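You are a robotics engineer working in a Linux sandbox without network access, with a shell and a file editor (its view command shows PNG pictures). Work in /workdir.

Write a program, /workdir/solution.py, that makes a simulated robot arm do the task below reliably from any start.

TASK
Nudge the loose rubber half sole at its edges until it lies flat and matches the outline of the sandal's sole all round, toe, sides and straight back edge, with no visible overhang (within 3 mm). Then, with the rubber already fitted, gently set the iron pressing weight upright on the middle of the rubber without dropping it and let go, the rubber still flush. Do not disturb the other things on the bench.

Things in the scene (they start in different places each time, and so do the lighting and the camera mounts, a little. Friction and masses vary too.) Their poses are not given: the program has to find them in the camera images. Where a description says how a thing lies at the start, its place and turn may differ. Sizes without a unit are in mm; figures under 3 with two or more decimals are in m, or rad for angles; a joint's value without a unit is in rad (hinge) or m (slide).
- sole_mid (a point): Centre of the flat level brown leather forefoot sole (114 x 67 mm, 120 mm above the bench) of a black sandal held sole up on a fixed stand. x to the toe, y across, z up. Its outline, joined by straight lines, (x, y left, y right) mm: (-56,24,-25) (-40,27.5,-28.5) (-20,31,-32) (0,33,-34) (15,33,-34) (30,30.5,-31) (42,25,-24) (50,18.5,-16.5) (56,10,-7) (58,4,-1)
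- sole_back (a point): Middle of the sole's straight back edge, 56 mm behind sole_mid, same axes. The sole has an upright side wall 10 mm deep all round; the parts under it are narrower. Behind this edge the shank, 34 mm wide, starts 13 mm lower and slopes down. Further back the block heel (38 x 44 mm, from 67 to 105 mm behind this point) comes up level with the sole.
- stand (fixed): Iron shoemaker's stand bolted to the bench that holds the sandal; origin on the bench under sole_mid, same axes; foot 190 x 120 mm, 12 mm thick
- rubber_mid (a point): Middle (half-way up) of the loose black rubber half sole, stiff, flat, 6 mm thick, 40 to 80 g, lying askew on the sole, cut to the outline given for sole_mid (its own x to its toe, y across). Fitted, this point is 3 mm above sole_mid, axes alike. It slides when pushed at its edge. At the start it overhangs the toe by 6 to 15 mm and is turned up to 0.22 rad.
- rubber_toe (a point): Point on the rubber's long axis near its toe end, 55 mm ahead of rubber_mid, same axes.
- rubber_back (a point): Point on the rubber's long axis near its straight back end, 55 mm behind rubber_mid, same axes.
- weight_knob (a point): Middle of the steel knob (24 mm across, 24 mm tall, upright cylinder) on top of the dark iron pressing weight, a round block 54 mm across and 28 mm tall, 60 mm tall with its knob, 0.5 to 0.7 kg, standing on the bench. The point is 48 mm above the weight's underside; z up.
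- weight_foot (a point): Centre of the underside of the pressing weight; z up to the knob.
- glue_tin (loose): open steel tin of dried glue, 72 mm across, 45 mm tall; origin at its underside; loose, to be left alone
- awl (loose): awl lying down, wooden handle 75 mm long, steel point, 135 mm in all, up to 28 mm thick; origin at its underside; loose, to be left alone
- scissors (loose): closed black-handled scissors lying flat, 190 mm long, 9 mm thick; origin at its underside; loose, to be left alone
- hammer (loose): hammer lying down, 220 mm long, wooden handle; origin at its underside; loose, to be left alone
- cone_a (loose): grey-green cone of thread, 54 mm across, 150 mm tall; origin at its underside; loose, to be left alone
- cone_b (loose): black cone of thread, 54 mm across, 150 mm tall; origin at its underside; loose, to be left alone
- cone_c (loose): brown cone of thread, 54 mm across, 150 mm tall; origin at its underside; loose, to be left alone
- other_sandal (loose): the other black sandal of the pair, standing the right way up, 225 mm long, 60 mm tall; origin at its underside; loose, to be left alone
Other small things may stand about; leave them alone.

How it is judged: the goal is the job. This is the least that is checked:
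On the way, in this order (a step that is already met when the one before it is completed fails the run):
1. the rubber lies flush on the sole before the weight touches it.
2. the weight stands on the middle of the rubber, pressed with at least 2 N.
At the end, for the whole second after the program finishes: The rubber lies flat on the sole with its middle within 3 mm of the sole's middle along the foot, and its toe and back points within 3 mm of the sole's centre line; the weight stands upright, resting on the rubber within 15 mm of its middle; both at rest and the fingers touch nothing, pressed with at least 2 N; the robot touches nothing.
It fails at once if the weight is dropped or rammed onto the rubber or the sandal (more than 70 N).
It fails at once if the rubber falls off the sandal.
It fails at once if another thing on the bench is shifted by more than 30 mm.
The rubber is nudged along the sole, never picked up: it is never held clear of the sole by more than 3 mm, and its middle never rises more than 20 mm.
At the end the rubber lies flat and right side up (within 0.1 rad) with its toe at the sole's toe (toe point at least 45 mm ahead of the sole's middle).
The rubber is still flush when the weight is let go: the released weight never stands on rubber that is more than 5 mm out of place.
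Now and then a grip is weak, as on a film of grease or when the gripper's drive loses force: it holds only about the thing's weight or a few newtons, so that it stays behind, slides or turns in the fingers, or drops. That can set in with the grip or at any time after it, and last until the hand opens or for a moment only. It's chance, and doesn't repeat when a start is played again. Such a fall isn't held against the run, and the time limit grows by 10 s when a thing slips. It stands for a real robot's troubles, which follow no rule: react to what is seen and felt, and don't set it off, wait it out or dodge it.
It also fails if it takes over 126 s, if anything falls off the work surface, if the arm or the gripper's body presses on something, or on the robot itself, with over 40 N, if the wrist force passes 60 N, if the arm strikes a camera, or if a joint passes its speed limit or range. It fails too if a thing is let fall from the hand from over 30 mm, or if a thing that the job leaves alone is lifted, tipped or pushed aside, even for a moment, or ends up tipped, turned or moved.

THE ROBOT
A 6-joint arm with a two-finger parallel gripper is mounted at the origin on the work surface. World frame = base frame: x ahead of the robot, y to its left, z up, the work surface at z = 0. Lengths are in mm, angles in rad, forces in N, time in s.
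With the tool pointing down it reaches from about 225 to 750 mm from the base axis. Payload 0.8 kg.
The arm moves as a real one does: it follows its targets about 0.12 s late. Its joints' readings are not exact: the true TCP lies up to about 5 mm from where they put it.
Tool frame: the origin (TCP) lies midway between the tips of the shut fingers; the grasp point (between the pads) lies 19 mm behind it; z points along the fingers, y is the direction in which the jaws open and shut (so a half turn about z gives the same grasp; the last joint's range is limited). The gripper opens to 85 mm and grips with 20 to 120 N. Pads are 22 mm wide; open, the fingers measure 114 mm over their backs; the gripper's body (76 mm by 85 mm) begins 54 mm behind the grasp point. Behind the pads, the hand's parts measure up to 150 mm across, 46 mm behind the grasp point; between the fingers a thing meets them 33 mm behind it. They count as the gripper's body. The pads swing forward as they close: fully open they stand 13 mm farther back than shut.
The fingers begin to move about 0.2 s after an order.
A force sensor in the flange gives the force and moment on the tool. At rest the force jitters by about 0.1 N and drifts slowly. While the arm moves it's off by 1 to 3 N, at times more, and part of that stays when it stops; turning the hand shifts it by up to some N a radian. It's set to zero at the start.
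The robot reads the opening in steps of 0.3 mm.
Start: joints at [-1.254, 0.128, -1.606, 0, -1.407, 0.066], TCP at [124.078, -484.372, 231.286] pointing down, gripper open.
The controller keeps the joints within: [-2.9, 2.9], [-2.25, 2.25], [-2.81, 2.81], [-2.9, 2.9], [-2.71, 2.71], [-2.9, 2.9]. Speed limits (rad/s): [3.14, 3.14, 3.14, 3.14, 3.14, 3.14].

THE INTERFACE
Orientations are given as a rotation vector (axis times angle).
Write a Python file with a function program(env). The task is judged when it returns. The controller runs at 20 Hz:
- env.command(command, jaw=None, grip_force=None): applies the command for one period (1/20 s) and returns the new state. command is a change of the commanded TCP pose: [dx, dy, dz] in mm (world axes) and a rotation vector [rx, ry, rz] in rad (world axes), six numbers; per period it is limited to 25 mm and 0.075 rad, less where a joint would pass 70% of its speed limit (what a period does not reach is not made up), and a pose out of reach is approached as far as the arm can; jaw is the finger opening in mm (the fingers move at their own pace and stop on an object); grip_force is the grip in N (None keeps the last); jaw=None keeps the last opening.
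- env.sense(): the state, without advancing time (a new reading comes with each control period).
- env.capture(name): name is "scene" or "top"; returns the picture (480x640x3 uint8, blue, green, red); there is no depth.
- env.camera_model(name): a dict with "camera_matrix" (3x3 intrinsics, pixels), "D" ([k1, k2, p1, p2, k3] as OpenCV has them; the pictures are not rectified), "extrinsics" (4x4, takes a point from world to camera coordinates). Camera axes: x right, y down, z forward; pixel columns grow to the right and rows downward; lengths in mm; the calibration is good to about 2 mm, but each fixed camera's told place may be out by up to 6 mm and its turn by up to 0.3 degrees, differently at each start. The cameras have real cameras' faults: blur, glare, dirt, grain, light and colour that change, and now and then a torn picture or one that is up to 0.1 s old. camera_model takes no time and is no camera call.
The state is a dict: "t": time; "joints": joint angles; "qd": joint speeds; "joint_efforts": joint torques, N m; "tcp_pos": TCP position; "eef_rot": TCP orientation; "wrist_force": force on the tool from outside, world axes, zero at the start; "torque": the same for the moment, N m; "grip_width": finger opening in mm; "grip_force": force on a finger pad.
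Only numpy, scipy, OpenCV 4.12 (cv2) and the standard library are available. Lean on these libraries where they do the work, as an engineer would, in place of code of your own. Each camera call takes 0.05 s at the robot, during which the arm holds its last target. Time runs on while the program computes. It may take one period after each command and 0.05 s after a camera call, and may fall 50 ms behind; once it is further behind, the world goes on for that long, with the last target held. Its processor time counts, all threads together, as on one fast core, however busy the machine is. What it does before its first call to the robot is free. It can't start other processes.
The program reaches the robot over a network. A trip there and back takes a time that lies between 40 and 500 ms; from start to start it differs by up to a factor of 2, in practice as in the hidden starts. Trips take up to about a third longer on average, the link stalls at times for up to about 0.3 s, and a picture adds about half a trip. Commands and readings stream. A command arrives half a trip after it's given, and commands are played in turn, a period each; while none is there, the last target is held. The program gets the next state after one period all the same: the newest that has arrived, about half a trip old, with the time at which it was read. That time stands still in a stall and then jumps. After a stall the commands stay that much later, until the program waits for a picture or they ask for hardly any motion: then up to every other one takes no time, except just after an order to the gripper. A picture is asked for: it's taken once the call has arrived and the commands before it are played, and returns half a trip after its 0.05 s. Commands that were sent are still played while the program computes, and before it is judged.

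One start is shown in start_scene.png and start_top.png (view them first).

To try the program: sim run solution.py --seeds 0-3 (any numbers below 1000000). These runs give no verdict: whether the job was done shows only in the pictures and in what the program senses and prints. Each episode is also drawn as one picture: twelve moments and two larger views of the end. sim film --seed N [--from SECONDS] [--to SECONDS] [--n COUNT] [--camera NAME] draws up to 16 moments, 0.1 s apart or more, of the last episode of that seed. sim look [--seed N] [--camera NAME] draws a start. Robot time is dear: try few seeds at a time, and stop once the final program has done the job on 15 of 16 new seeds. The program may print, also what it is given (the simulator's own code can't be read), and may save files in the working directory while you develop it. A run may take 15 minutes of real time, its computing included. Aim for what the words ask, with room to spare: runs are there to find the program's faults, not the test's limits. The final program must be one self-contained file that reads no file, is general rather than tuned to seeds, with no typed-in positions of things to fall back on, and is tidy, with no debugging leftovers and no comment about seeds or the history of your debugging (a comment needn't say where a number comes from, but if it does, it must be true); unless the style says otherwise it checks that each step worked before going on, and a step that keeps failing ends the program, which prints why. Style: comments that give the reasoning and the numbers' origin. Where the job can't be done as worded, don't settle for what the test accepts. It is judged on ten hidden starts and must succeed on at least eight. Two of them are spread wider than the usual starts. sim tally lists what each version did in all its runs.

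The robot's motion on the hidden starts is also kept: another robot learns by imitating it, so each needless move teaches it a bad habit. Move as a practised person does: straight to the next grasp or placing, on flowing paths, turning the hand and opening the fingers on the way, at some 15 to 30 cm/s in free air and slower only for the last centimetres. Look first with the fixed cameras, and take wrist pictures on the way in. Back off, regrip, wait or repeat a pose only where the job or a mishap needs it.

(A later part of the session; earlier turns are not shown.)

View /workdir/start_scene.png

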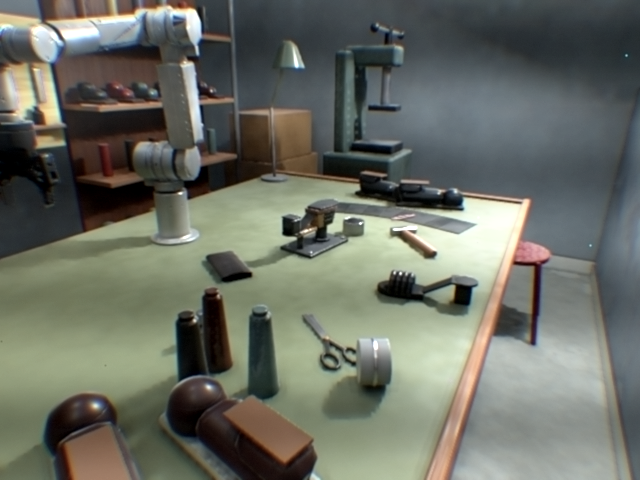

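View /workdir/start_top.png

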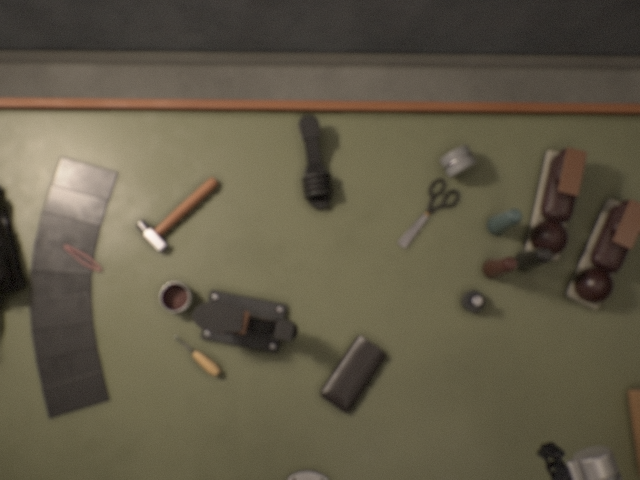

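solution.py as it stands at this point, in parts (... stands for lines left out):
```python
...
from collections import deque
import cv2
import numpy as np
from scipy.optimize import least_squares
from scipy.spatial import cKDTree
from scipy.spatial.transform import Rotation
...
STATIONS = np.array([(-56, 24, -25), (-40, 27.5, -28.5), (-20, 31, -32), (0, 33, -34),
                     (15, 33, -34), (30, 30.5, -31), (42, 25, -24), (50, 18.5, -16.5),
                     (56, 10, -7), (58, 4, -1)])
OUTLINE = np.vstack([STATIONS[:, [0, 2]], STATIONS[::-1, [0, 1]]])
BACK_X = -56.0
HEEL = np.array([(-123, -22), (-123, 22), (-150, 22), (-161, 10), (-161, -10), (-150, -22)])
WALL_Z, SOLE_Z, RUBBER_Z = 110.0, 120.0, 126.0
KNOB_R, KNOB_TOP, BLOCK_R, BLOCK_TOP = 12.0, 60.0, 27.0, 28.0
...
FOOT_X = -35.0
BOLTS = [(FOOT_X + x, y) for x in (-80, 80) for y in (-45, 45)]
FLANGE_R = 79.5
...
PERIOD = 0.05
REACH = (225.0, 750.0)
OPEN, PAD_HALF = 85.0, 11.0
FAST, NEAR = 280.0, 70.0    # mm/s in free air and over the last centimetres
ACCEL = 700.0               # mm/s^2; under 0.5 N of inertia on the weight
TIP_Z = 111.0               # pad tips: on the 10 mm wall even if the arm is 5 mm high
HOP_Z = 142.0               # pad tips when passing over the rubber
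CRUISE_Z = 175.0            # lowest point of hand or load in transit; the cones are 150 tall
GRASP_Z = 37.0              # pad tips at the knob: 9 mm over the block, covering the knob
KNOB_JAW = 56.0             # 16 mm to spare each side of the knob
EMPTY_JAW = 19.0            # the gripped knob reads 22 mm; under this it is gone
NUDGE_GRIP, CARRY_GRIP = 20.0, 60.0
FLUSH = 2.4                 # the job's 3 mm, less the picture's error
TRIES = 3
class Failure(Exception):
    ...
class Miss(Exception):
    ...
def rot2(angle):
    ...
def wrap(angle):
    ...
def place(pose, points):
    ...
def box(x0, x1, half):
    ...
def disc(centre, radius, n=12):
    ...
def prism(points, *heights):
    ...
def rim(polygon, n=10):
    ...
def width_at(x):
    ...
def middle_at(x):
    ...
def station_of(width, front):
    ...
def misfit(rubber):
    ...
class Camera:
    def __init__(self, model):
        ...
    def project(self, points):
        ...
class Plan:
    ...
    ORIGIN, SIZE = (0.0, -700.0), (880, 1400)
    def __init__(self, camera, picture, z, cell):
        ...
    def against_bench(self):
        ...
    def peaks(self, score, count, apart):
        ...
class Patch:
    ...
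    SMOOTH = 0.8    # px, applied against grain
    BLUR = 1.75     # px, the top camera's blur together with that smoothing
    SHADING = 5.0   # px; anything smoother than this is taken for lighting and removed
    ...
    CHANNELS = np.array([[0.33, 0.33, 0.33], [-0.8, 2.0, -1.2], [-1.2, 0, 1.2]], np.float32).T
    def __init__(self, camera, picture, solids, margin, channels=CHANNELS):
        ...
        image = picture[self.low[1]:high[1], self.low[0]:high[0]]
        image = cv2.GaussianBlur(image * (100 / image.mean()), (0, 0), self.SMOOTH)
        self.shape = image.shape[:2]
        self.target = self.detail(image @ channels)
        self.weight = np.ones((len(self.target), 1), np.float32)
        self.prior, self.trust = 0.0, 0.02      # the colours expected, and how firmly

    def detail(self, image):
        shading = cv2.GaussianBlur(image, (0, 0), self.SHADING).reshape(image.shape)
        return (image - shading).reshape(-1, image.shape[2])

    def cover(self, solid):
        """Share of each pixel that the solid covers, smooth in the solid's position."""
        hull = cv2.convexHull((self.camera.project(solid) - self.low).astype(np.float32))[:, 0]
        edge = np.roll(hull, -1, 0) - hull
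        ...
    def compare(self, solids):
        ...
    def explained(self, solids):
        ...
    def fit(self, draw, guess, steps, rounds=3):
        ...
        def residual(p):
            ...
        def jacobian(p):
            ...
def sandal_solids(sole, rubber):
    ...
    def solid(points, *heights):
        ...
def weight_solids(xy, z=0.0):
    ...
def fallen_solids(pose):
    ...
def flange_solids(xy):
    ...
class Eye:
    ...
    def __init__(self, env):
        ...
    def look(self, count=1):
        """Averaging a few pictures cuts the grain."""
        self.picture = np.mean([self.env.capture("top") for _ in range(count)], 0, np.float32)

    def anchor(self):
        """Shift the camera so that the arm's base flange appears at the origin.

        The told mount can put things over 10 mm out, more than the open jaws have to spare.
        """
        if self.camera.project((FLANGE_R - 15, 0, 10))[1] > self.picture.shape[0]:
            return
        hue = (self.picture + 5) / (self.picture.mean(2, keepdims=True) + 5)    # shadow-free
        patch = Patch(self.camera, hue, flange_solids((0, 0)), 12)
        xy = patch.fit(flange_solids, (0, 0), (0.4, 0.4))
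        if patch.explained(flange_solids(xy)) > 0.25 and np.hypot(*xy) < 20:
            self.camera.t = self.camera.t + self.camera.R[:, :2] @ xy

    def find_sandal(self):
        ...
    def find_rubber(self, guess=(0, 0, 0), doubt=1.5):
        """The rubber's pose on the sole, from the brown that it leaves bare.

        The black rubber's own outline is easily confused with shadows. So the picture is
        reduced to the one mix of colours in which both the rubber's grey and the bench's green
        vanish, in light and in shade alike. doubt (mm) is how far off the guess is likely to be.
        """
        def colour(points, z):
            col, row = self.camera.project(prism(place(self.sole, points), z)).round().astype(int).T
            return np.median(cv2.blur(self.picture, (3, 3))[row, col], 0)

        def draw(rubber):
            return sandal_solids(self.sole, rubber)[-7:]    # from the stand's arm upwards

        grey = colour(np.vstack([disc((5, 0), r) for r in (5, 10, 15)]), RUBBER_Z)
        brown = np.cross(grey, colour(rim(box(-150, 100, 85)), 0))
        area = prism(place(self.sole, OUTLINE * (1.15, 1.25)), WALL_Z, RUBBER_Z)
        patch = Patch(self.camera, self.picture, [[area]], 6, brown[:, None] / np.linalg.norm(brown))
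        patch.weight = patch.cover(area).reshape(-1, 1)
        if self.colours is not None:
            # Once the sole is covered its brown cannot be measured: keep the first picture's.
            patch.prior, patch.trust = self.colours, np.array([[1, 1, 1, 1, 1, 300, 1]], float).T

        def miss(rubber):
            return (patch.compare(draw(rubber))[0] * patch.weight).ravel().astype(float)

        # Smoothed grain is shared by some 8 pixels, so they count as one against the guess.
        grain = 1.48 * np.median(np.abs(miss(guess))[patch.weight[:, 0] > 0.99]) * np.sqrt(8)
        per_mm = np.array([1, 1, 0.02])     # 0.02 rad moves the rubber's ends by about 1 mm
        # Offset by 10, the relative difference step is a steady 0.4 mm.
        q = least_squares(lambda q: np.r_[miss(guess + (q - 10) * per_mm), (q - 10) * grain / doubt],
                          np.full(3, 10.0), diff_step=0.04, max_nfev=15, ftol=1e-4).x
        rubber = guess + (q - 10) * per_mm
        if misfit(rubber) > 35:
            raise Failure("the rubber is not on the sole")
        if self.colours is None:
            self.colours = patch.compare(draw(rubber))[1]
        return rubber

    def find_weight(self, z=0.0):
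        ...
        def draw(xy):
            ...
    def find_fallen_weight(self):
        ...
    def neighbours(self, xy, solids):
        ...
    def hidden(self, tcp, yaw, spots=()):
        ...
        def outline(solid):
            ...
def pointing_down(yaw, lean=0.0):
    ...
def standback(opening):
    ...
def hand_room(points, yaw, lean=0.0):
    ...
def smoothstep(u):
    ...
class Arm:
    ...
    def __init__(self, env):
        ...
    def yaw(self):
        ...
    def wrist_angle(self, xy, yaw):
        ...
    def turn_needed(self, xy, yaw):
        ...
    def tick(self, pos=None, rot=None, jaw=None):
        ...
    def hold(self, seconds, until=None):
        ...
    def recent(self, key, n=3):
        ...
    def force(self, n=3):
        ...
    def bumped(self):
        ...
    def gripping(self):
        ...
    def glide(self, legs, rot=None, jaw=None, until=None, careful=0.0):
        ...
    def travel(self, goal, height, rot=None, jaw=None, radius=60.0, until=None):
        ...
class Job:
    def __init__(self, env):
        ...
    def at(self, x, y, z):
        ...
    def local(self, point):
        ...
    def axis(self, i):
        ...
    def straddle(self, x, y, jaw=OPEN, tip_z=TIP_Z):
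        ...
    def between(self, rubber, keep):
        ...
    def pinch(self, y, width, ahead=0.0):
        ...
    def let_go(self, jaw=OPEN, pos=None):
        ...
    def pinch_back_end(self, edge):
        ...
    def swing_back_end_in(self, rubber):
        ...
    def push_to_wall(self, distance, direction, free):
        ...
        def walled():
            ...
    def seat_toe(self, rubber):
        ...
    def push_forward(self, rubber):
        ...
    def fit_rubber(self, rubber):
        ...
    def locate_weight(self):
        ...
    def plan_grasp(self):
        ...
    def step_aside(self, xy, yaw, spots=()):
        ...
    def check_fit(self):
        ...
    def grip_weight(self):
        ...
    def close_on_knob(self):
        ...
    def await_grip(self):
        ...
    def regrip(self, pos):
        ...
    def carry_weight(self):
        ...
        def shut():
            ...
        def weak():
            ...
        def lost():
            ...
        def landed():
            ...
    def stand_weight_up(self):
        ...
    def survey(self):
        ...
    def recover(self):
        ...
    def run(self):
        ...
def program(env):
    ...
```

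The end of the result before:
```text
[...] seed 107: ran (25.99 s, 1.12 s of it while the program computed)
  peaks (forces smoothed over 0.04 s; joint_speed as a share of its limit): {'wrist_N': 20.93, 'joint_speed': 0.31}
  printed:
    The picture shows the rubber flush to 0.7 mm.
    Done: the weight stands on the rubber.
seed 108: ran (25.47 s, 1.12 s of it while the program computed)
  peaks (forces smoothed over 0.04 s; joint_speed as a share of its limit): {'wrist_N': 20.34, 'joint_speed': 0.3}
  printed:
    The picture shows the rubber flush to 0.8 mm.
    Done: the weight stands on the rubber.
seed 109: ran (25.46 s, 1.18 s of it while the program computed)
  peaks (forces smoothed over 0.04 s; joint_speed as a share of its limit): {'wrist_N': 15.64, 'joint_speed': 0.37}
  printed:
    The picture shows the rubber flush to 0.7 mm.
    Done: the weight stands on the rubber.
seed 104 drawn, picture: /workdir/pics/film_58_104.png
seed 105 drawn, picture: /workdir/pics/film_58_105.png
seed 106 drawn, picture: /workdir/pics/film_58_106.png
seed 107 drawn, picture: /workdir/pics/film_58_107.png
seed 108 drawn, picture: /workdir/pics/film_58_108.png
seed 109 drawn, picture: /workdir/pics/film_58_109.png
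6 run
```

```bash
cd /workdir && sim run solution.py --seeds 110-115
```

```text
seed 110: ran (22.92 s, 1.07 s of it while the program computed)
  peaks (forces smoothed over 0.04 s; joint_speed as a share of its limit): {'wrist_N': 50.83, 'joint_speed': 0.29}
  printed:
    Trying again: the jaws closed to 46 mm on the sole's back end.
    Trying again: the jaws closed to 43 mm on the sole's back end.
    Trying again: the jaws closed to 43 mm on the sole's back end.
    Stopped: the rubber stays 0.9 mm out of place.
seed 111: ran (26.67 s, 1.12 s of it while the program computed)
  peaks (forces smoothed over 0.04 s; joint_speed as a share of its limit): {'wrist_N': 21.5, 'joint_speed': 0.22}
  printed:
    The picture shows the rubber flush to 0.9 mm.
    Done: the weight stands on the rubber.
seed 112: ran (25.62 s, 1.04 s of it while the program computed)
  peaks (forces smoothed over 0.04 s; joint_speed as a share of its limit): {'wrist_N': 21.16, 'joint_speed': 0.26}
  printed:
    The picture shows the rubber flush to 1.0 mm.
    Done: the weight stands on the rubber.
seed 113: ran (23.61 s, 1.13 s of it while the program computed)
  peaks (forces smoothed over 0.04 s; joint_speed as a share of its limit): {'wrist_N': 18.87, 'joint_speed': 0.31}
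  printed:
    The picture shows the rubber flush to 0.6 mm.
    Done: the weight stands on the rubber.
seed 114: ran (23.89 s, 1.08 s of it while the program computed)
  peaks (forces smoothed over 0.04 s; joint_speed as a share of its limit): {'wrist_N': 15.51, 'joint_speed': 0.33}
  printed:
    The picture shows the rubber flush to 0.9 mm.
    Done: the weight stands on the rubber.
seed 115: ran (27.26 s, 1.71 s of it while the program computed)
  peaks (forces smoothed over 0.04 s; joint_speed as a share of its limit): {'wrist_N': 18.74, 'joint_speed': 0.24}
  printed:
    The picture shows the rubber flush to 1.0 mm.
    Done: the weight stands on the rubber.
seed 110 drawn, picture: /workdir/pics/film_64_110.png
seed 111 drawn, picture: /workdir/pics/film_64_111.png
seed 112 drawn, picture: /workdir/pics/film_64_112.png
seed 113 drawn, picture: /workdir/pics/film_64_113.png
seed 114 drawn, picture: /workdir/pics/film_64_114.png
seed 115 drawn, picture: /workdir/pics/film_64_115.png
6 run
```

View /workdir/pics/film_64_110.png

```bash
cd /workdir && cat tail.py; cat pl.py; ls; sim look --seed 110 --camera top
```

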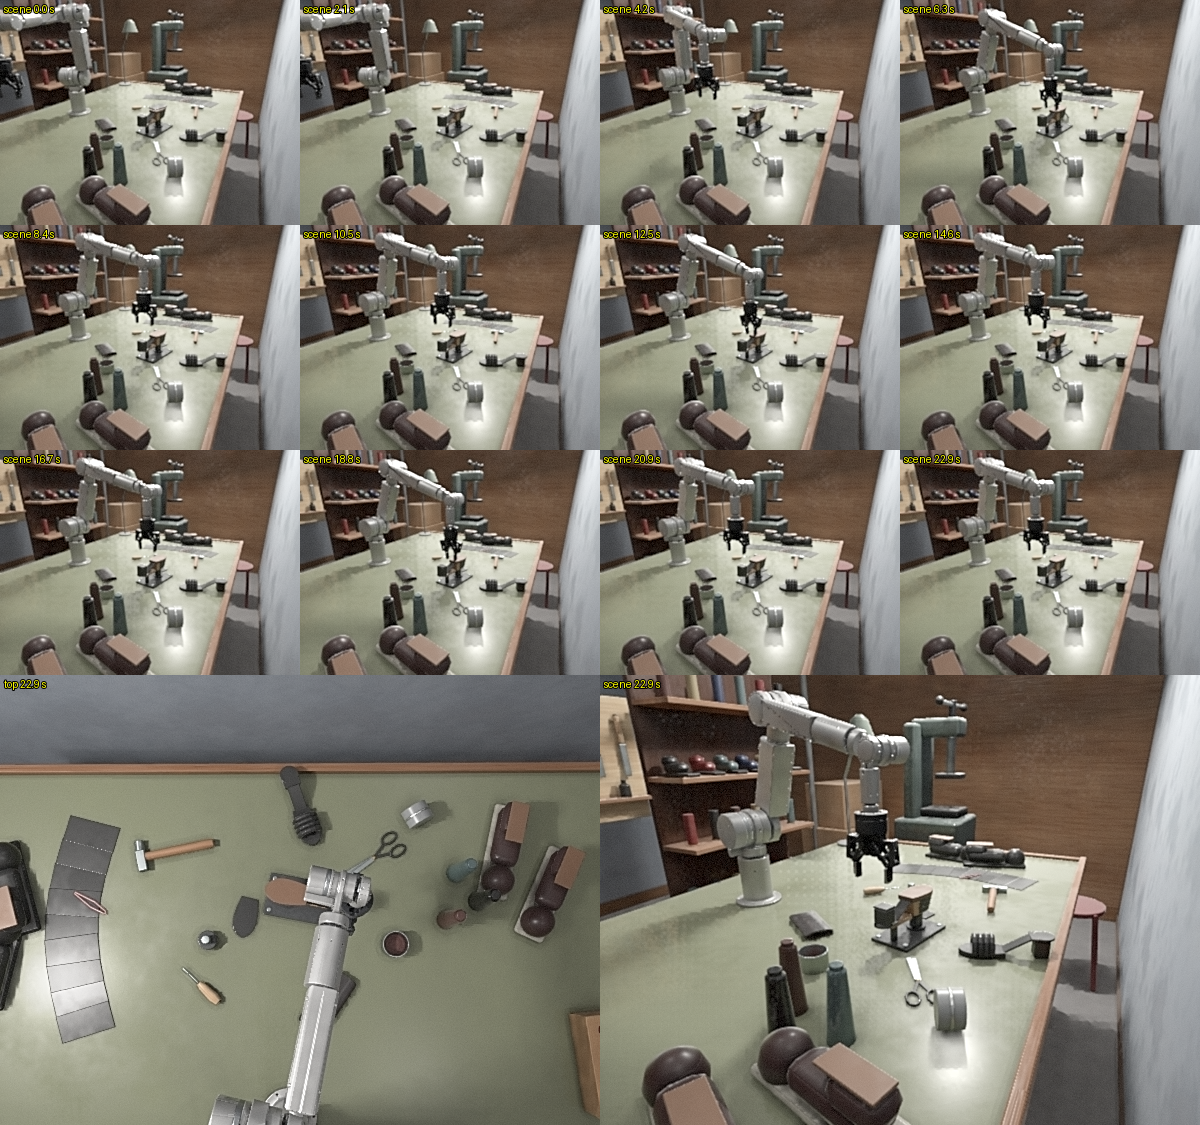

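```text

# ---- development wrapper
import pickle,sys
np.set_printoptions(suppress=True,precision=2,linewidth=200)
LOG=[];PICS=[];TAG=['']
def _wrap(cls,name,show=True):
    f=getattr(cls,name)
    def g(self,*a,**k):
        old=TAG[0];TAG[0]=name
        try: r=f(self,*a,**k)
        finally: TAG[0]=old
        if show:
            j=JOB[0];print(f"{j.arm.state['t']:5.1f} {name}",np.array(r) if r is not None else '', (f"off {j.offset@rot2(j.eye.sole[2])} tcp {j.local(j.arm.state['tcp_pos'])} F {j.arm.force()}" if cls is Job else ''))
        return r
    setattr(cls,name,g)
for n in('pinch','push_to_wall','swing_back_end_in','plan_grasp','step_aside','carry_weight','push_forward','stand_weight_up'):_wrap(Job,n)
for n in('straddle','grip_weight','recover','let_go'):_wrap(Job,n,False)
for n in('find_sandal','find_rubber','find_weight','find_fallen_weight'):_wrap(Eye,n)
_t=Arm.tick
def tick(self,*a,**k):
    _t(self,*a,**k);LOG.append((TAG[0],self.pos,self.jaw,self.state))
Arm.tick=tick
_l=Eye.look
def look(self,*a):
    _l(self,*a);PICS.append(self.picture.astype(np.uint8))
Eye.look=look
JOB=[]
def program(env):
    j=Job(env);JOB.append(j);t0=j.eye.camera.t.copy()
    try: j.run();print('DONE',j.arm.state['t'])
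    except (Failure,Miss) as e: print('STOPPED',e)
    sc=env.capture('scene')
    print('sole',j.eye.sole,'ring',j.eye.camera.R.T@(j.eye.camera.t-t0),'offw',j.offset)
    j.arm.travel(np.r_[rot2(-.9)@j.eye.sole[:2]*.7,270],270);j.eye.look(2)
    name=f'r/{int(j.eye.sole[0])}_{int(j.eye.sole[1])}.pk';print(name)
    pickle.dump((j.eye.sole,j.offset,LOG,PICS,sc,env.capture('scene'),vars(j.eye.camera),env.camera_model('scene'),j.eye.colours),open(name,'wb'))
import pickle,sys,numpy as np
from solution import *
so,off,L=pickle.load(open(sys.argv[1],'rb'))[:3];R=rot2(so[2])
np.set_printoptions(suppress=True,linewidth=200,precision=1,floatmode='fixed')
loc=lambda p:np.r_[(p[:2]-so[:2]-off)@R,p[2]];vec=lambda p:np.r_[p[:2]@R,p[2]]
for i,(tag,p,j,s) in enumerate(L):
    if i%int(sys.argv[2])==0 and float(sys.argv[3])<s['t']<float(sys.argv[4]):print(f"{tag[:6]:6} {s['t']:.2f}",loc(p),loc(s['tcp_pos']),f"j{j:.1f} w{s['grip_width']:.1f} g{s['grip_force']:.1f}",vec(s['wrist_force']),f"{s['torque'][2]:.2f}")
__pycache__
arm0.py
b.py
b2.py
b3.py
br.py
d
dev.py
devf.py
devf1.py
devf2.py
devf3.py
df.py
fault.py
fl.py
geo.py
log583.pk
log613.pk
pics
pl.py
poses.npy
probe0.py
probe1.py
r
sh.py
solution.py
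start_scene.png
start_top.png
tail.py
tv.py
v.py
v2.py
vis.py
picture: /workdir/pics/look_2.png
```

```bash
cd /workdir && ls d r | head -80; cat probe0.py; cat v2.py | head -60
```

View /workdir/pics/look_2.png

```text
d:
c0.pk
c1.pk
c10.pk
c11.pk
c2.pk
c3.pk
c4.pk
c5.pk
c6.pk
c7.pk
c8.pk
c9.pk

r:
426_119.pk
469_-6.pk
470_-6.pk
474_79.pk
505_167.pk
508_148.pk
509_-18.pk
511_-18.pk
562_94.pk
569_169.pk
576_161.pk
577_161.pk
580_225.pk
585_19.pk
585_31.pk
586_31.pk
587_19.pk
588_234.pk
592_211.pk
593_211.pk
617_-82.pk
619_128.pk
620_76.pk
627_52.pk
640_131.pk
654_-55.pk
import numpy as np, cv2, pickle, time, os
def program(env):
    s=env.sense(); 
    out={'s':s}
    for n in ('top','scene'):
        m=env.camera_model(n); out[n+'_m']=m
        ims=[]
        for i in range(4):
            ims.append(env.capture(n))
        out[n]=ims
    k=len(os.listdir('d'))
    pickle.dump(out,open(f'd/c{k}.pk','wb'))
    print('saved',k)
import pickle,cv2,numpy as np
C=[(222,255),(357,238),(272,236),(293,258),(288,240),(250,258),(278,240),(257,283),(218,243),(267,303),(345,220),(257,292)]
W=[(137,311),(195,262),(438,279),(137,259),(151,290),(133,309),(211,280),(130,274),(175,311),(195,326),(188,289),(472,283)]
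SC=[(358,222),(328,268),(365,240),(330,232),(345,238),(342,232),(355,232),(325,228),(372,232),(290,228),(342,272),(328,222)]
T=[];U=[];V=[]
for k in range(12):
    o=pickle.load(open(f'd/c{k}.pk','rb'))
    im=np.mean(o['top'],0)
    def cr(im,c,w,h,s):
        a=im[c[1]-h:c[1]+h,c[0]-w:c[0]+w]; a=np.clip(a/np.percentile(a,99.5),0,1)**.8*255
        return cv2.resize(a.astype(np.uint8),None,fx=s,fy=s,interpolation=cv2.INTER_CUBIC)
    T.append(cr(im,C[k],64,48,5));U.append(cr(im,W[k],25,25,8));V.append(cr(np.mean(o['scene'],0),SC[k],53,40,6))
g=lambda L,n=3:np.vstack([np.hstack(L[i:i+n]) for i in range(0,12,n)])
cv2.imwrite('pics/T.png',g(T));cv2.imwrite('pics/W.png',g(U,4));cv2.imwrite('pics/S.png',g(V))
```

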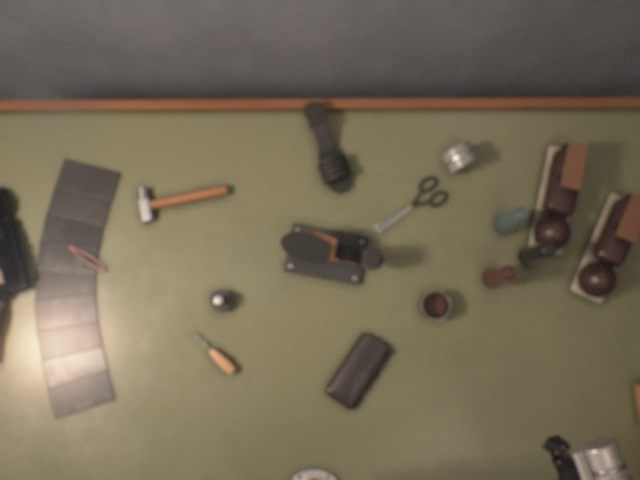

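```bash
cd /workdir && sim run probe0.py --seeds 110 | head -5; cat > off.py <<'E'
import pickle,sys,numpy as np,cv2
from solution import *
np.set_printoptions(suppress=True,precision=2,linewidth=200)
class Env:
    def __init__(s,o): s.o=o;s.i=0
    def camera_model(s,n): return s.o[n+'_m']
    def capture(s,n): s.i+=1; return s.o[n][(s.i-1)%4]
for k in map(int,sys.argv[1:]):
  o=pickle.load(open(f'd/c{k}.pk','rb'))
  env=Env(o)
  for rep in range(2):
    e=Eye(env);t0=e.camera.t.copy();e.look(2);e.anchor()
    r0=e.find_sandal();r=e.find_rubber(r0,4.)
    print(k,'row',e.camera.project((FLANGE_R,0,10)),'shift',e.camera.R.T@(e.camera.t-t0),'sole',e.sole,'r0',r0,'r',r)
  im=cv2.resize(e.picture.astype(np.uint8),None,fx=6,fy=6,interpolation=cv2.INTER_CUBIC)
  for layer in sandal_solids(e.sole,r)[4:]+flange_solids((0,0)):
    for s in layer:
        cv2.polylines(im,[cv2.convexHull(((e.camera.project(s)+.5)*6).astype(np.int32))],True,(0,255,255),1)
  c=(e.camera.project((*e.sole[:2],60))*6).astype(int)
  a=im[c[1]-300:c[1]+300,c[0]-500:c[0]+500];f=int(e.camera.project((0,0,0))[0]*6)
  cv2.imwrite('pics/a.png',np.vstack([a,im[-250:,f-500:f+500]]))
E
python3 off.py 12
```

View /workdir/pics/a.png

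```text
seed 110: ran (5.94 s)
  peaks (forces smoothed over 0.04 s; joint_speed as a share of its limit): {'wrist_N': 0.01, 'joint_speed': 0.0}
  printed:
    saved 12
1 run
12 row [313.59 454.09] shift [17.03 -1.24 -0.  ] sole [563.47   4.72   1.39] r0 [10.41  6.38 -0.15] r [11.61  6.52 -0.17]
12 row [313.98 453.56] shift [18.24 -2.18  0.  ] sole [562.27   5.67   1.39] r0 [10.38  6.38 -0.15] r [11.37  6.61 -0.16]
```

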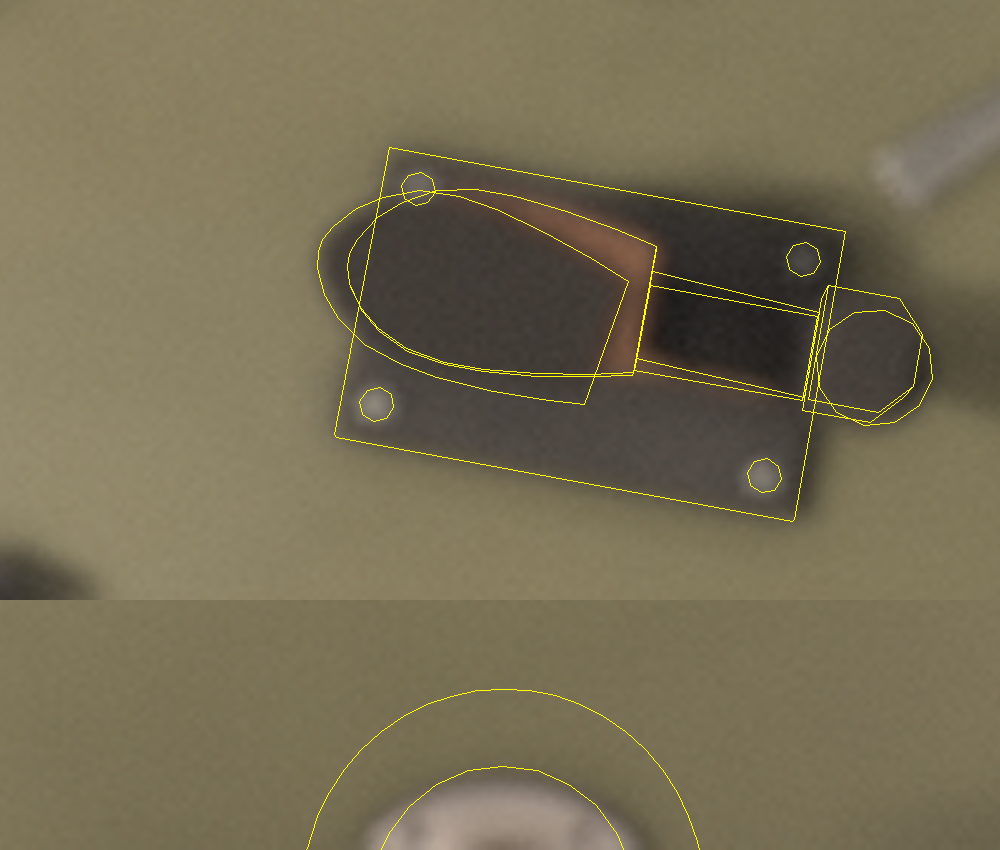

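```bash
cd /workdir && cat > an.py <<'E'
import pickle,glob,numpy as np,cv2
from solution import *
np.set_printoptions(suppress=True,precision=2,linewidth=220)
S=[]
for k in range(13):
    o=pickle.load(open(f'd/c{k}.pk','rb'));S.append((f'c{k}',Camera(o['top_m']),np.mean(o['top'][:2],0,np.float32)))
for f in sorted(glob.glob('r/*.pk')):
    o=pickle.load(open(f,'rb'))
    if len(o)<7: continue
    c=Camera(pickle.load(open('d/c0.pk','rb'))['top_m']);c.__dict__.update(o[6]);S.append((f,c,o[3][0].astype(np.float32)))
if __name__=='__main__':
  T=[]
  for n,c,p in S:
    hue=(p+5)/(p.mean(2,keepdims=True)+5)
    pa=Patch(c,hue,flange_solids((0,0)),12)
    xs=np.arange(-24,25,4)
    print(n,'row %.0f'%c.project((FLANGE_R,0,10))[1],np.array([pa.explained(flange_solids((x,0))) for x in xs]))
    u=int(c.project((0,0,0))[0]);T.append(cv2.resize(np.clip(p[420:,u-50:u+50]*1.2,0,255).astype(np.uint8),None,fx=3,fy=3,interpolation=cv2.INTER_CUBIC))
  T=T[:36]
  cv2.imwrite('pics/a.png',np.vstack([np.hstack(T[i:i+4]) for i in range(0,len(T)-3,4)]))
  c=S[12][1];print(-c.R.T@c.t)
E
python3 an.py
```

View /workdir/pics/a.png

```text
c0 row 468 [0.07 0.08 0.07 0.01 0.05 0.37 0.75 0.74 0.4  0.15 0.09 0.05 0.04]
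c1 row 463 [0.04 0.01 0.02 0.13 0.31 0.41 0.34 0.19 0.09 0.03 0.02 0.12 0.3 ]
c2 row 464 [0.11 0.04 0.01 0.23 0.61 0.77 0.51 0.24 0.14 0.09 0.04 0.13 0.37]
c3 row 453 [0.09 0.05 0.01 0.07 0.32 0.62 0.68 0.47 0.24 0.11 0.05 0.   0.03]
c4 row 465 [0.05 0.07 0.07 0.03 0.   0.1  0.36 0.6  0.55 0.29 0.12 0.07 0.03]
c5 row 461 [0.11 0.07 0.01 0.05 0.26 0.59 0.73 0.52 0.26 0.13 0.08 0.03 0.08]
c6 row 465 [0.13 0.1  0.02 0.03 0.33 0.8  0.84 0.49 0.21 0.12 0.07 0.05 0.16]
c7 row 465 [0.05 0.03 0.   0.09 0.33 0.48 0.36 0.15 0.06 0.06 0.05 0.07 0.18]
c8 row 462 [0.11 0.07 0.01 0.08 0.41 0.81 0.83 0.47 0.19 0.11 0.07 0.04 0.11]
c9 row 450 [0.06 0.03 0.01 0.09 0.33 0.58 0.59 0.39 0.2  0.12 0.06 0.01 0.02]
c10 row 468 [0.04 0.07 0.08 0.05 0.   0.03 0.17 0.38 0.43 0.31 0.16 0.07 0.03]
c11 row 460 [0.05 0.03 0.27 0.69 0.84 0.58 0.28 0.14 0.08 0.05 0.12 0.31 0.39]
c12 row 461 [0.07 0.44 0.86 0.79 0.35 0.1  0.07 0.08 0.09 0.28 0.55 0.57 0.36]
r/426_119.pk row 450 [0.08 0.04 0.01 0.07 0.32 0.63 0.72 0.5  0.25 0.12 0.07 0.02 0.01]
r/469_-6.pk row 457 [0.13 0.07 0.01 0.05 0.32 0.7  0.8  0.55 0.28 0.16 0.11 0.04 0.04]
r/470_-6.pk row 458 [0.13 0.09 0.02 0.02 0.21 0.59 0.82 0.65 0.34 0.18 0.13 0.06 0.03]
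r/474_79.pk row 465 [0.11 0.09 0.03 0.02 0.28 0.76 0.92 0.58 0.22 0.11 0.08 0.05 0.13]
r/505_167.pk row 464 [0.11 0.1  0.04 0.04 0.3  0.71 0.83 0.55 0.26 0.13 0.08 0.04 0.13]
r/508_148.pk row 467 [0.03 0.02 0.01 0.02 0.18 0.47 0.55 0.33 0.1  0.04 0.05 0.05 0.11]
r/509_-18.pk row 454 [0.09 0.04 0.01 0.08 0.34 0.66 0.75 0.51 0.24 0.11 0.06 0.02 0.03]
r/511_-18.pk row 454 [0.1  0.06 0.01 0.04 0.23 0.57 0.76 0.61 0.32 0.14 0.08 0.03 0.01]
r/562_94.pk row 453 [0.11 0.06 0.01 0.07 0.32 0.65 0.74 0.52 0.26 0.13 0.06 0.01 0.02]
r/569_169.pk row 461 [0.11 0.07 0.01 0.05 0.31 0.71 0.83 0.55 0.24 0.12 0.08 0.04 0.08]
r/576_161.pk row 459 [0.06 0.04 0.01 0.04 0.21 0.44 0.5  0.35 0.17 0.08 0.05 0.03 0.04]
r/577_161.pk row 459 [0.07 0.05 0.01 0.02 0.15 0.38 0.52 0.42 0.22 0.1  0.05 0.03 0.03]
r/580_225.pk row 466 [0.08 0.07 0.03 0.01 0.26 0.73 0.92 0.57 0.2  0.09 0.07 0.05 0.14]
r/585_19.pk row 460 [0.11 0.08 0.03 0.04 0.3  0.72 0.87 0.58 0.25 0.13 0.1  0.05 0.05]
r/585_31.pk row 468 [0.02 0.02 0.02 0.02 0.14 0.41 0.5  0.29 0.08 0.03 0.04 0.04 0.11]
r/586_31.pk row 469 [0.01 0.02 0.03 0.01 0.08 0.34 0.51 0.36 0.12 0.03 0.04 0.04 0.08]
r/587_19.pk row 460 [0.1  0.09 0.05 0.02 0.2  0.61 0.88 0.68 0.32 0.15 0.11 0.06 0.03]
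r/588_234.pk row 462 [0.11 0.09 0.02 0.03 0.32 0.74 0.86 0.56 0.24 0.12 0.08 0.04 0.09]
r/592_211.pk row 463 [0.09 0.06 0.01 0.04 0.34 0.72 0.83 0.53 0.2  0.08 0.06 0.05 0.11]
r/593_211.pk row 464 [0.1  0.07 0.02 0.02 0.23 0.62 0.84 0.63 0.27 0.1  0.07 0.05 0.08]
r/617_-82.pk row 465 [0.08 0.07 0.02 0.02 0.27 0.72 0.87 0.54 0.2  0.1  0.1  0.07 0.14]
r/619_128.pk row 465 [0.13 0.12 0.04 0.01 0.25 0.74 0.9  0.59 0.26 0.14 0.09 0.05 0.12]
r/620_76.pk row 462 [0.09 0.05 0.01 0.04 0.24 0.54 0.62 0.41 0.18 0.08 0.04 0.02 0.07]
r/627_52.pk row 451 [0.08 0.03 0.   0.07 0.32 0.63 0.72 0.5  0.24 0.11 0.06 0.01 0.02]
r/640_131.pk row 466 [0.12 0.11 0.04 0.01 0.24 0.68 0.87 0.55 0.23 0.13 0.1  0.05 0.14]
r/654_-55.pk row 464 [0.08 0.06 0.01 0.02 0.19 0.45 0.51 0.34 0.15 0.07 0.05 0.03 0.09]
[ 405.37  -33.79 1506.69]
```

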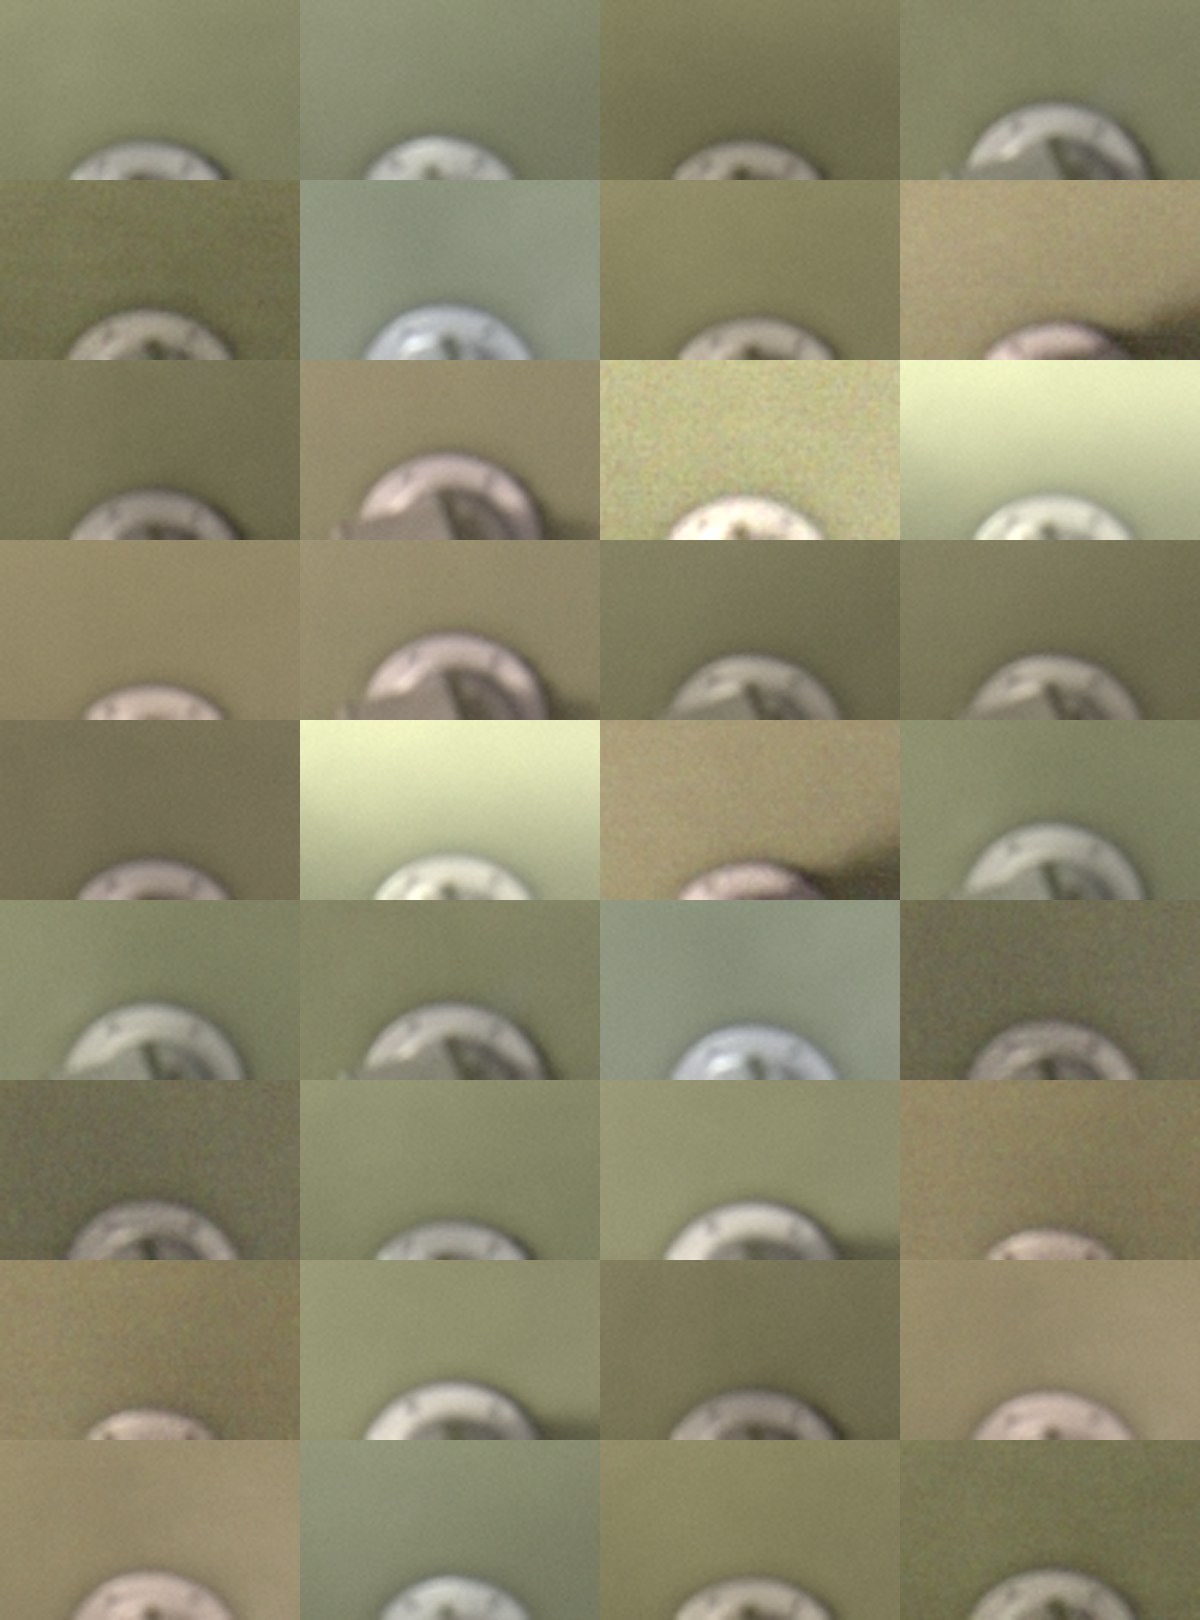

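```bash
cd /workdir && cp solution.py sol_v1.py && python3 - <<'E'
p='/workdir/solution.py'
s=open(p).read()
s=s.replace("""        The told mount can put things over 10 mm out, more than the open jaws have to spare.
""","""        The told mount can put things 18 mm out (6 for its place, 8 for 0.3 degrees at 1.5 m,
        the rest for its height and calibration), more than the open jaws have to spare.
""")
s=s.replace("""        patch = Patch(self.camera, hue, flange_solids((0, 0)), 12)
        xy = patch.fit(flange_solids, (0, 0), (0.4, 0.4))
        if patch.explained(flange_solids(xy)) > 0.25 and np.hypot(*xy) < 20:
""","""        patch = Patch(self.camera, hue, flange_solids((0, 0)), 16)
        # The fit only pulls in from some 10 mm, so search first. The column is left out of the
        # search, as its edge would pass for the flange's rim.
        grid = [(x, y) for x in range(-20, 21, 5) for y in range(-16, 17, 8)]
        guess = max(grid, key=lambda xy: patch.explained(flange_solids(xy)[:1]))
        xy = patch.fit(flange_solids, guess, (0.4, 0.4))
        if patch.explained(flange_solids(xy)) > 0.25 and np.abs(xy).max() < 22:
""")
open(p,'w').write(s)
E
cat > an2.py <<'E'
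from an import *
import copy,time,sol_v1
def anch(cls,c,p,d):
    e=cls.__new__(cls);e.camera=copy.deepcopy(c);e.camera.t=c.t-c.R[:,:2]@d;e.picture=p
    t=e.camera.t.copy();e.anchor()
    return (c.R.T@(e.camera.t-c.t))[:2], bool((e.camera.t!=t).any())
rng=np.random.default_rng(0)
for n,c,p in S:
    old=anch(sol_v1.Eye,c,p,np.zeros(2))[0]
    t=time.process_time();new=anch(Eye,c,p,np.zeros(2))[0];t=time.process_time()-t
    c2=copy.deepcopy(c);c2.t=c.t+c.R[:,:2]@new
    errs=[np.hypot(*anch(Eye,c2,p,np.array(d,float))[0]) for d in [(18,0),(-18,0),(0,18),(0,-18),(16,16),(-16,16),(16,-16),(-16,-16),(7,-3)]]
    # less of the flange in view: rim 8, 6, 4, 2 px above the picture's edge, or out of it
    row=c2.project((FLANGE_R,0,10))[1]
    cr=[]
    for v in (8,6,4,2,-2):
        q=p[:int(row+v+.5)]
        r=[anch(Eye,c2,q,np.array(d,float)) for d in [(-14,6),(-5,-8),(8,5)]]
        cr.append(' '.join(('%4.1f'%np.hypot(*a) if ok else '   -') for a,ok in r))
    print(f'{n:14}',old,new,'%.2fs'%t,'worst %.1f'%max(errs),'|',' | '.join(cr))
E
python3 an2.py
cat > hue.py <<'E'
import pickle,glob,numpy as np,cv2
from solution import *
for f in sorted(glob.glob('r/*.pk')):
    o=pickle.load(open(f,'rb'))
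    if len(o)<7: continue
    c=Camera.__new__(Camera);c.__dict__.update(o[6]);so=o[0]
    def col(p,pts,z):
        u,v=c.project(prism(place(so,pts),z)).round().astype(int).T
        return np.median(cv2.blur(p.astype(np.float32),(3,3))[v,u],0)
    g=[col(p,np.vstack([disc((5,0),r) for r in (5,10,15)]),126) for p in o[3]]
    b=col(o[3][0],np.array([(-52,y) for y in (-10,-5,0,5,10)]),120)
    r0=g[0][2]/g[0][1]
    print(f,np.round([x[2]/x[1]/r0 for x in g[1:]],2),'strip %.2f'%(b[2]/b[1]/r0))
E
python3 hue.py
```

```text
r/426_119.pk [1.   0.97] strip 1.24
r/469_-6.pk [0.99 0.99] strip 1.24
r/470_-6.pk [1.   0.98] strip 1.24
r/474_79.pk [1.   0.98] strip 1.22
r/505_167.pk [1.   1.   1.   1.   1.   1.01] strip 1.09
r/508_148.pk [1.01 1.02] strip 1.25
r/509_-18.pk [1. 1.] strip 1.26
r/511_-18.pk [1.01 1.   1.  ] strip 1.26
r/562_94.pk [1.   1.02] strip 1.26
r/569_169.pk [1.   1.02] strip 1.18
r/576_161.pk [1.   0.98] strip 1.12
r/577_161.pk [1.   1.   0.99 0.98 0.98] strip 1.12
r/580_225.pk [1. 1.] strip 1.10
r/585_19.pk [1.   0.98] strip 1.27
r/585_31.pk [1.01 0.96] strip 1.24
r/586_31.pk [1.02 0.97] strip 1.24
r/587_19.pk [1.   1.   1.   0.99] strip 1.27
r/588_234.pk [1.   1.   1.01 0.99] strip 1.31
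r/592_211.pk [0.99 1.   1.   0.95] strip 1.22
r/593_211.pk [1.   1.   0.99 0.99 0.95] strip 1.22
r/617_-82.pk [1.01 0.99] strip 1.23
r/619_128.pk [1. 1. 1. 1. 1. 1. 1.] strip 1.25
r/620_76.pk [1.04 1.   1.   0.98] strip 1.24
r/627_52.pk [1.   0.97] strip 1.21
r/640_131.pk [1. 1.] strip 1.26
r/654_-55.pk [1.01 0.99 0.98] strip 1.30
Traceback (most recent call last):
  File "/workdir/an2.py", line 10, in <module>
    t=time.process_time();new=anch(Eye,c,p,np.zeros(2))[0];t=time.process_time()-t
                              ~~~~^^^^^^^^^^^^^^^^^^^^^
  File "/workdir/an2.py", line 5, in anch
    t=e.camera.t.copy();e.anchor()
                        ~~~~~~~~^^
  File "/workdir/solution.py", line 315, in anchor
    guess = max(grid, key=lambda xy: patch.explained(flange_solids(xy)[:1]))
  File "/workdir/solution.py", line 315, in <lambda>
    guess = max(grid, key=lambda xy: patch.explained(flange_solids(xy)[:1]))
                                     ~~~~~~~~~~~~~~~^^^^^^^^^^^^^^^^^^^^^^^
  File "/workdir/solution.py", line 224, in explained
    return 1 - float((self.compare(solids)[0] ** 2).sum() / (self.target ** 2).sum())
                      ~~~~~~~~~~~~^^^^^^^^
  File "/workdir/solution.py", line 216, in compare
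    basis = self.detail(cv2.GaussianBlur(np.dstack(seen), (0, 0), self.BLUR))
  File "/workdir/solution.py", line 191, in detail
    return (image - shading).reshape(-1, image.shape[2])
                                         ~~~~~~~~~~~^^^
IndexError: tuple index out of range
```

```bash
cd /workdir && python3 - <<'E'
p='/workdir/solution.py'
s=open(p).read()
s=s.replace("""    def detail(self, image):
        shading""","""    def detail(self, image):
        image = np.atleast_3d(image)    # OpenCV drops the axis of a single channel
        shading""")
s=s.replace("""        def colour(points, z):
            col, row = self.camera.project(prism(place(self.sole, points), z)).round().astype(int).T
            return np.median(cv2.blur(self.picture, (3, 3))[row, col], 0)
""","""        def colour(picture, points, z):
            col, row = self.camera.project(prism(place(self.sole, points), z)).round().astype(int).T
            return np.median(cv2.blur(picture, (3, 3))[row, col], 0)
""")
s=s.replace("""        grey = colour(np.vstack([disc((5, 0), r) for r in (5, 10, 15)]), RUBBER_Z)
        brown = np.cross(grey, colour(rim(box(-150, 100, 85)), 0))
""","""        middle = np.vstack([disc((5, 0), r) for r in (5, 10, 15)])
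        grey, at_first = (colour(p, middle, RUBBER_Z) for p in (self.picture, self.first))
        # A bare sole would pass for a covered one. The rubber's ratio of red to green stayed
        # within 5% from picture to picture; the leather's is over 20% higher.
        if grey[2] / grey[1] > 1.14 * at_first[2] / at_first[1]:
            raise Failure("the rubber is not on the sole")
        brown = np.cross(grey, colour(self.picture, rim(box(-150, 100, 85)), 0))
""")
open(p,'w').write(s)
E
python3 an2.py; python3 off.py 12
```

```text
c0             [2.03 4.46] [2.02 4.47] 0.08s worst 22.6 |  0.0  0.0    - |  0.3  0.3    - |  0.3    -    - |  0.5    -    - |    -    -    -
c1             [-4.51 10.87] [-4.48 10.92] 0.20s worst 0.0 |  0.7  0.7    - |  0.8  0.8    - |  1.4    -    - |  2.8    -    - |    -    -    -
c2             [-5.06  4.2 ] [-5.04  4.22] 0.08s worst 18.0 |  0.2  0.3    - |  0.4  0.4    - |  0.3    -    - |  0.9    -    - |    -    -    -
c3             [-1.5  -3.03] [-1.51 -3.07] 0.37s worst 0.0 |  0.5  0.5    - |  0.2  0.2    - |  0.1  0.1    - |  0.6    -    - |    -    -    -
c4             [5.33 2.13] [5.33 2.15] 0.07s worst 0.1 |  0.7  0.7    - |  0.7  0.7    - |  0.4  0.4    - |  0.1    -    - |    -    -    -
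c5             [-0.72  4.66] [-0.73  4.67] 0.23s worst 0.0 |  0.9  0.9    - |  1.3  1.2    - |  1.5    -    - |  2.1    -    - |    -    -    -
c6             [-1.95 -2.17] [-1.96 -2.18] 0.09s worst 18.0 |  0.3  0.3    - |  0.4  0.4    - |  0.8  0.9    - |  1.1    -    - |    -    -    -
c7             [-4.12 -4.75] [-4.12 -4.7 ] 0.08s worst 22.6 |  0.6  0.6    - |  1.2  1.2    - |  2.0    -    - |  2.8    -    - |    -    -    -
c8             [-2.03 -0.25] [-2.03 -0.24] 0.23s worst 0.0 |  0.2  0.2    - |  0.2  0.2    - |  1.0    -    - |  1.1    -    - |    -    -    -
c9             [-1.62  4.  ] [-1.63  4.  ] 0.37s worst 0.0 |  0.7  0.7    - |  0.8  0.9    - |  0.7  0.7    - |  0.3    -    - |    -    -    -
c10            [6.69 5.37] [6.71 5.39] 0.08s worst 0.0 |  0.5  0.5    - |  0.5  0.5    - |  0.9    -    - |  2.6    -    - |    -    -    -
c11            [-8.81  0.3 ] [-8.83  0.28] 0.22s worst 0.0 |  0.1  0.2    - |  0.3  0.3    - |  0.5    -    - |  0.6    -    - |    -    -    -
c12            [17.03 -1.24] [-14.73  -1.04] 0.21s worst 22.6 |  0.1  0.1    - |  0.2  0.2    - |  0.1    -    - |  0.5    -    - |    -    -    -
r/426_119.pk   [-1.19  0.19] [-1.19  0.19] 0.38s worst 0.0 |  0.6  0.6    - |  0.9  0.9    - |  0.8  0.8    - |  0.4    -    - |    -    -    -
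r/469_-6.pk    [-1.2   0.05] [-1.19  0.06] 0.25s worst 0.0 |  0.6  0.6    - |  0.7  0.7    - |  0.4  0.4    - |  1.0    -    - |    -    -    -
r/470_-6.pk    [ 0.01 -0.05] [ 0.02 -0.05] 0.22s worst 0.0 |  0.6  0.6    - |  0.7  0.7    - |  0.4  0.4    - |  1.0    -    - |    -    -    -
r/474_79.pk    [-1.07  0.07] [-1.07  0.07] 0.09s worst 18.0 |  0.1  0.1    - |  0.1  0.1    - |  0.0    -    - |  0.7    -    - |    -    -    -
r/505_167.pk   [-1.12  0.1 ] [-1.12  0.1 ] 0.08s worst 0.0 |  0.2  0.2    - |  0.3  0.3    - |  0.4    -    - |  0.7    -    - |    -    -    -
r/508_148.pk   [-1.01  0.18] [-1.    0.18] 0.08s worst 22.6 |  0.2  0.2    - |  0.6  0.7    - |  0.4    -    - |  1.0    -    - |    -    -    -
r/509_-18.pk   [-1.27  0.1 ] [-1.28  0.09] 0.39s worst 0.0 |  0.7  0.7    - |  0.6  0.6    - |  1.0    -    - |  1.2    -    - |    -    -    -
r/511_-18.pk   [-0.01  0.03] [-0.01  0.02] 0.38s worst 0.0 |  0.7  0.7    - |  0.6  0.6    - |  1.0    -    - |  1.2    -    - |    -    -    -
r/562_94.pk    [-1.2   0.12] [-1.21  0.1 ] 0.37s worst 0.0 |  0.3  0.3    - |  0.5  0.5    - |  1.1    -    - |  1.4    -    - |    -    -    -
r/569_169.pk   [-1.17  0.  ] [-1.19  0.01] 0.18s worst 0.0 |  0.9  0.9    - |  1.2  1.2    - |  1.3    -    - |  2.1    -    - |    -    -    -
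r/576_161.pk   [-1.17 -0.04] [-1.14 -0.06] 0.20s worst 0.1 |  0.8  0.8    - |  1.1  1.0    - |  1.4    -    - |    -    -    - |    -    -    -
r/577_161.pk   [0.05 0.01] [0.07 0.  ] 0.21s worst 0.1 |  0.8  0.8    - |  1.1  1.0    - |  1.5    -    - |    -    -    - |    -    -    -
r/580_225.pk   [-1.03 -0.14] [-1.04 -0.14] 0.09s worst 22.6 |  0.0  0.0    - |  0.3  0.3    - |  0.3    -    - |  0.4    -    - |    -    -    -
r/585_19.pk    [-1.13 -0.1 ] [-1.13 -0.1 ] 0.22s worst 0.0 |  0.8  0.8    - |  1.1  1.1    - |  0.7    -    - |  1.1    -    - |    -    -    -
r/585_31.pk    [-1.18  0.02] [-1.18  0.02] 0.08s worst 22.6 |  0.5  0.5    - |  0.2  0.1    - |  0.2    -    - |  1.4    -    - |    -    -    -
r/586_31.pk    [-0.03  0.01] [-0.02  0.01] 0.08s worst 22.6 |  0.5  0.5    - |  0.2  0.1    - |  0.2    -    - |  1.4    -    - |    -    -    -
r/587_19.pk    [0.01 0.08] [0.   0.07] 0.22s worst 0.0 |  0.8  0.8    - |  1.1  1.1    - |  0.7    -    - |  1.1    -    - |    -    -    -
r/588_234.pk   [-1.14 -0.08] [-1.14 -0.07] 0.23s worst 0.0 |  0.2  0.2    - |  0.3  0.3    - |  0.9    -    - |  1.1    -    - |    -    -    -
r/592_211.pk   [-1.12 -0.  ] [-1.14  0.02] 0.19s worst 0.1 |  1.1  1.1    - |  1.7  1.7    - |  2.9  2.9    - |  4.2    -    - |    -    -    -
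r/593_211.pk   [-0.    0.02] [-0.02  0.04] 0.20s worst 0.1 |  1.1  1.1    - |  1.7  1.7    - |  2.9  2.9    - |  4.2    -    - |    -    -    -
r/617_-82.pk   [-1.13  0.01] [-1.13  0.01] 0.08s worst 0.0 |  0.8  0.8    - |  0.9  0.9    - |  1.4    -    - |  2.7    -    - |    -    -    -
r/619_128.pk   [-1.07  0.17] [-1.07  0.16] 0.08s worst 18.0 |  0.5  0.5    - |  0.8  0.7    - |  1.0  1.0    - |  1.1    -    - |    -    -    -
r/620_76.pk    [-1.12 -0.08] [-1.13 -0.08] 0.20s worst 0.1 |  0.8  0.8    - |  0.1  0.2    - |  0.8    -    - |  0.9    -    - |    -    -    -
r/627_52.pk    [-1.14  0.26] [-1.14  0.25] 0.35s worst 0.0 |  0.3  0.3    - |  0.3  0.3    - |  0.3    -    - |  1.2    -    - |    -    -    -
r/640_131.pk   [-1.1  -0.01] [-1.1  -0.01] 0.08s worst 18.0 |  0.3  0.3    - |  0.5  0.5    - |  0.3    -    - |  0.9    -    - |    -    -    -
r/654_-55.pk   [-1.21  0.1 ] [-1.2   0.11] 0.08s worst 0.0 |  0.5  0.5    - |  0.5  0.5    - |  0.9    -    - |  2.3    -    - |    -    -    -
12 row [313.5  467.92] shift [-14.73  -1.04   0.  ] sole [595.23   4.5    1.39] r0 [10.43  6.37 -0.15] r [11.64  6.53 -0.17]
12 row [313.42 467.93] shift [-14.74  -0.87   0.  ] sole [595.25   4.36   1.39] r0 [10.39  6.39 -0.15] r [11.38  6.61 -0.16]
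```

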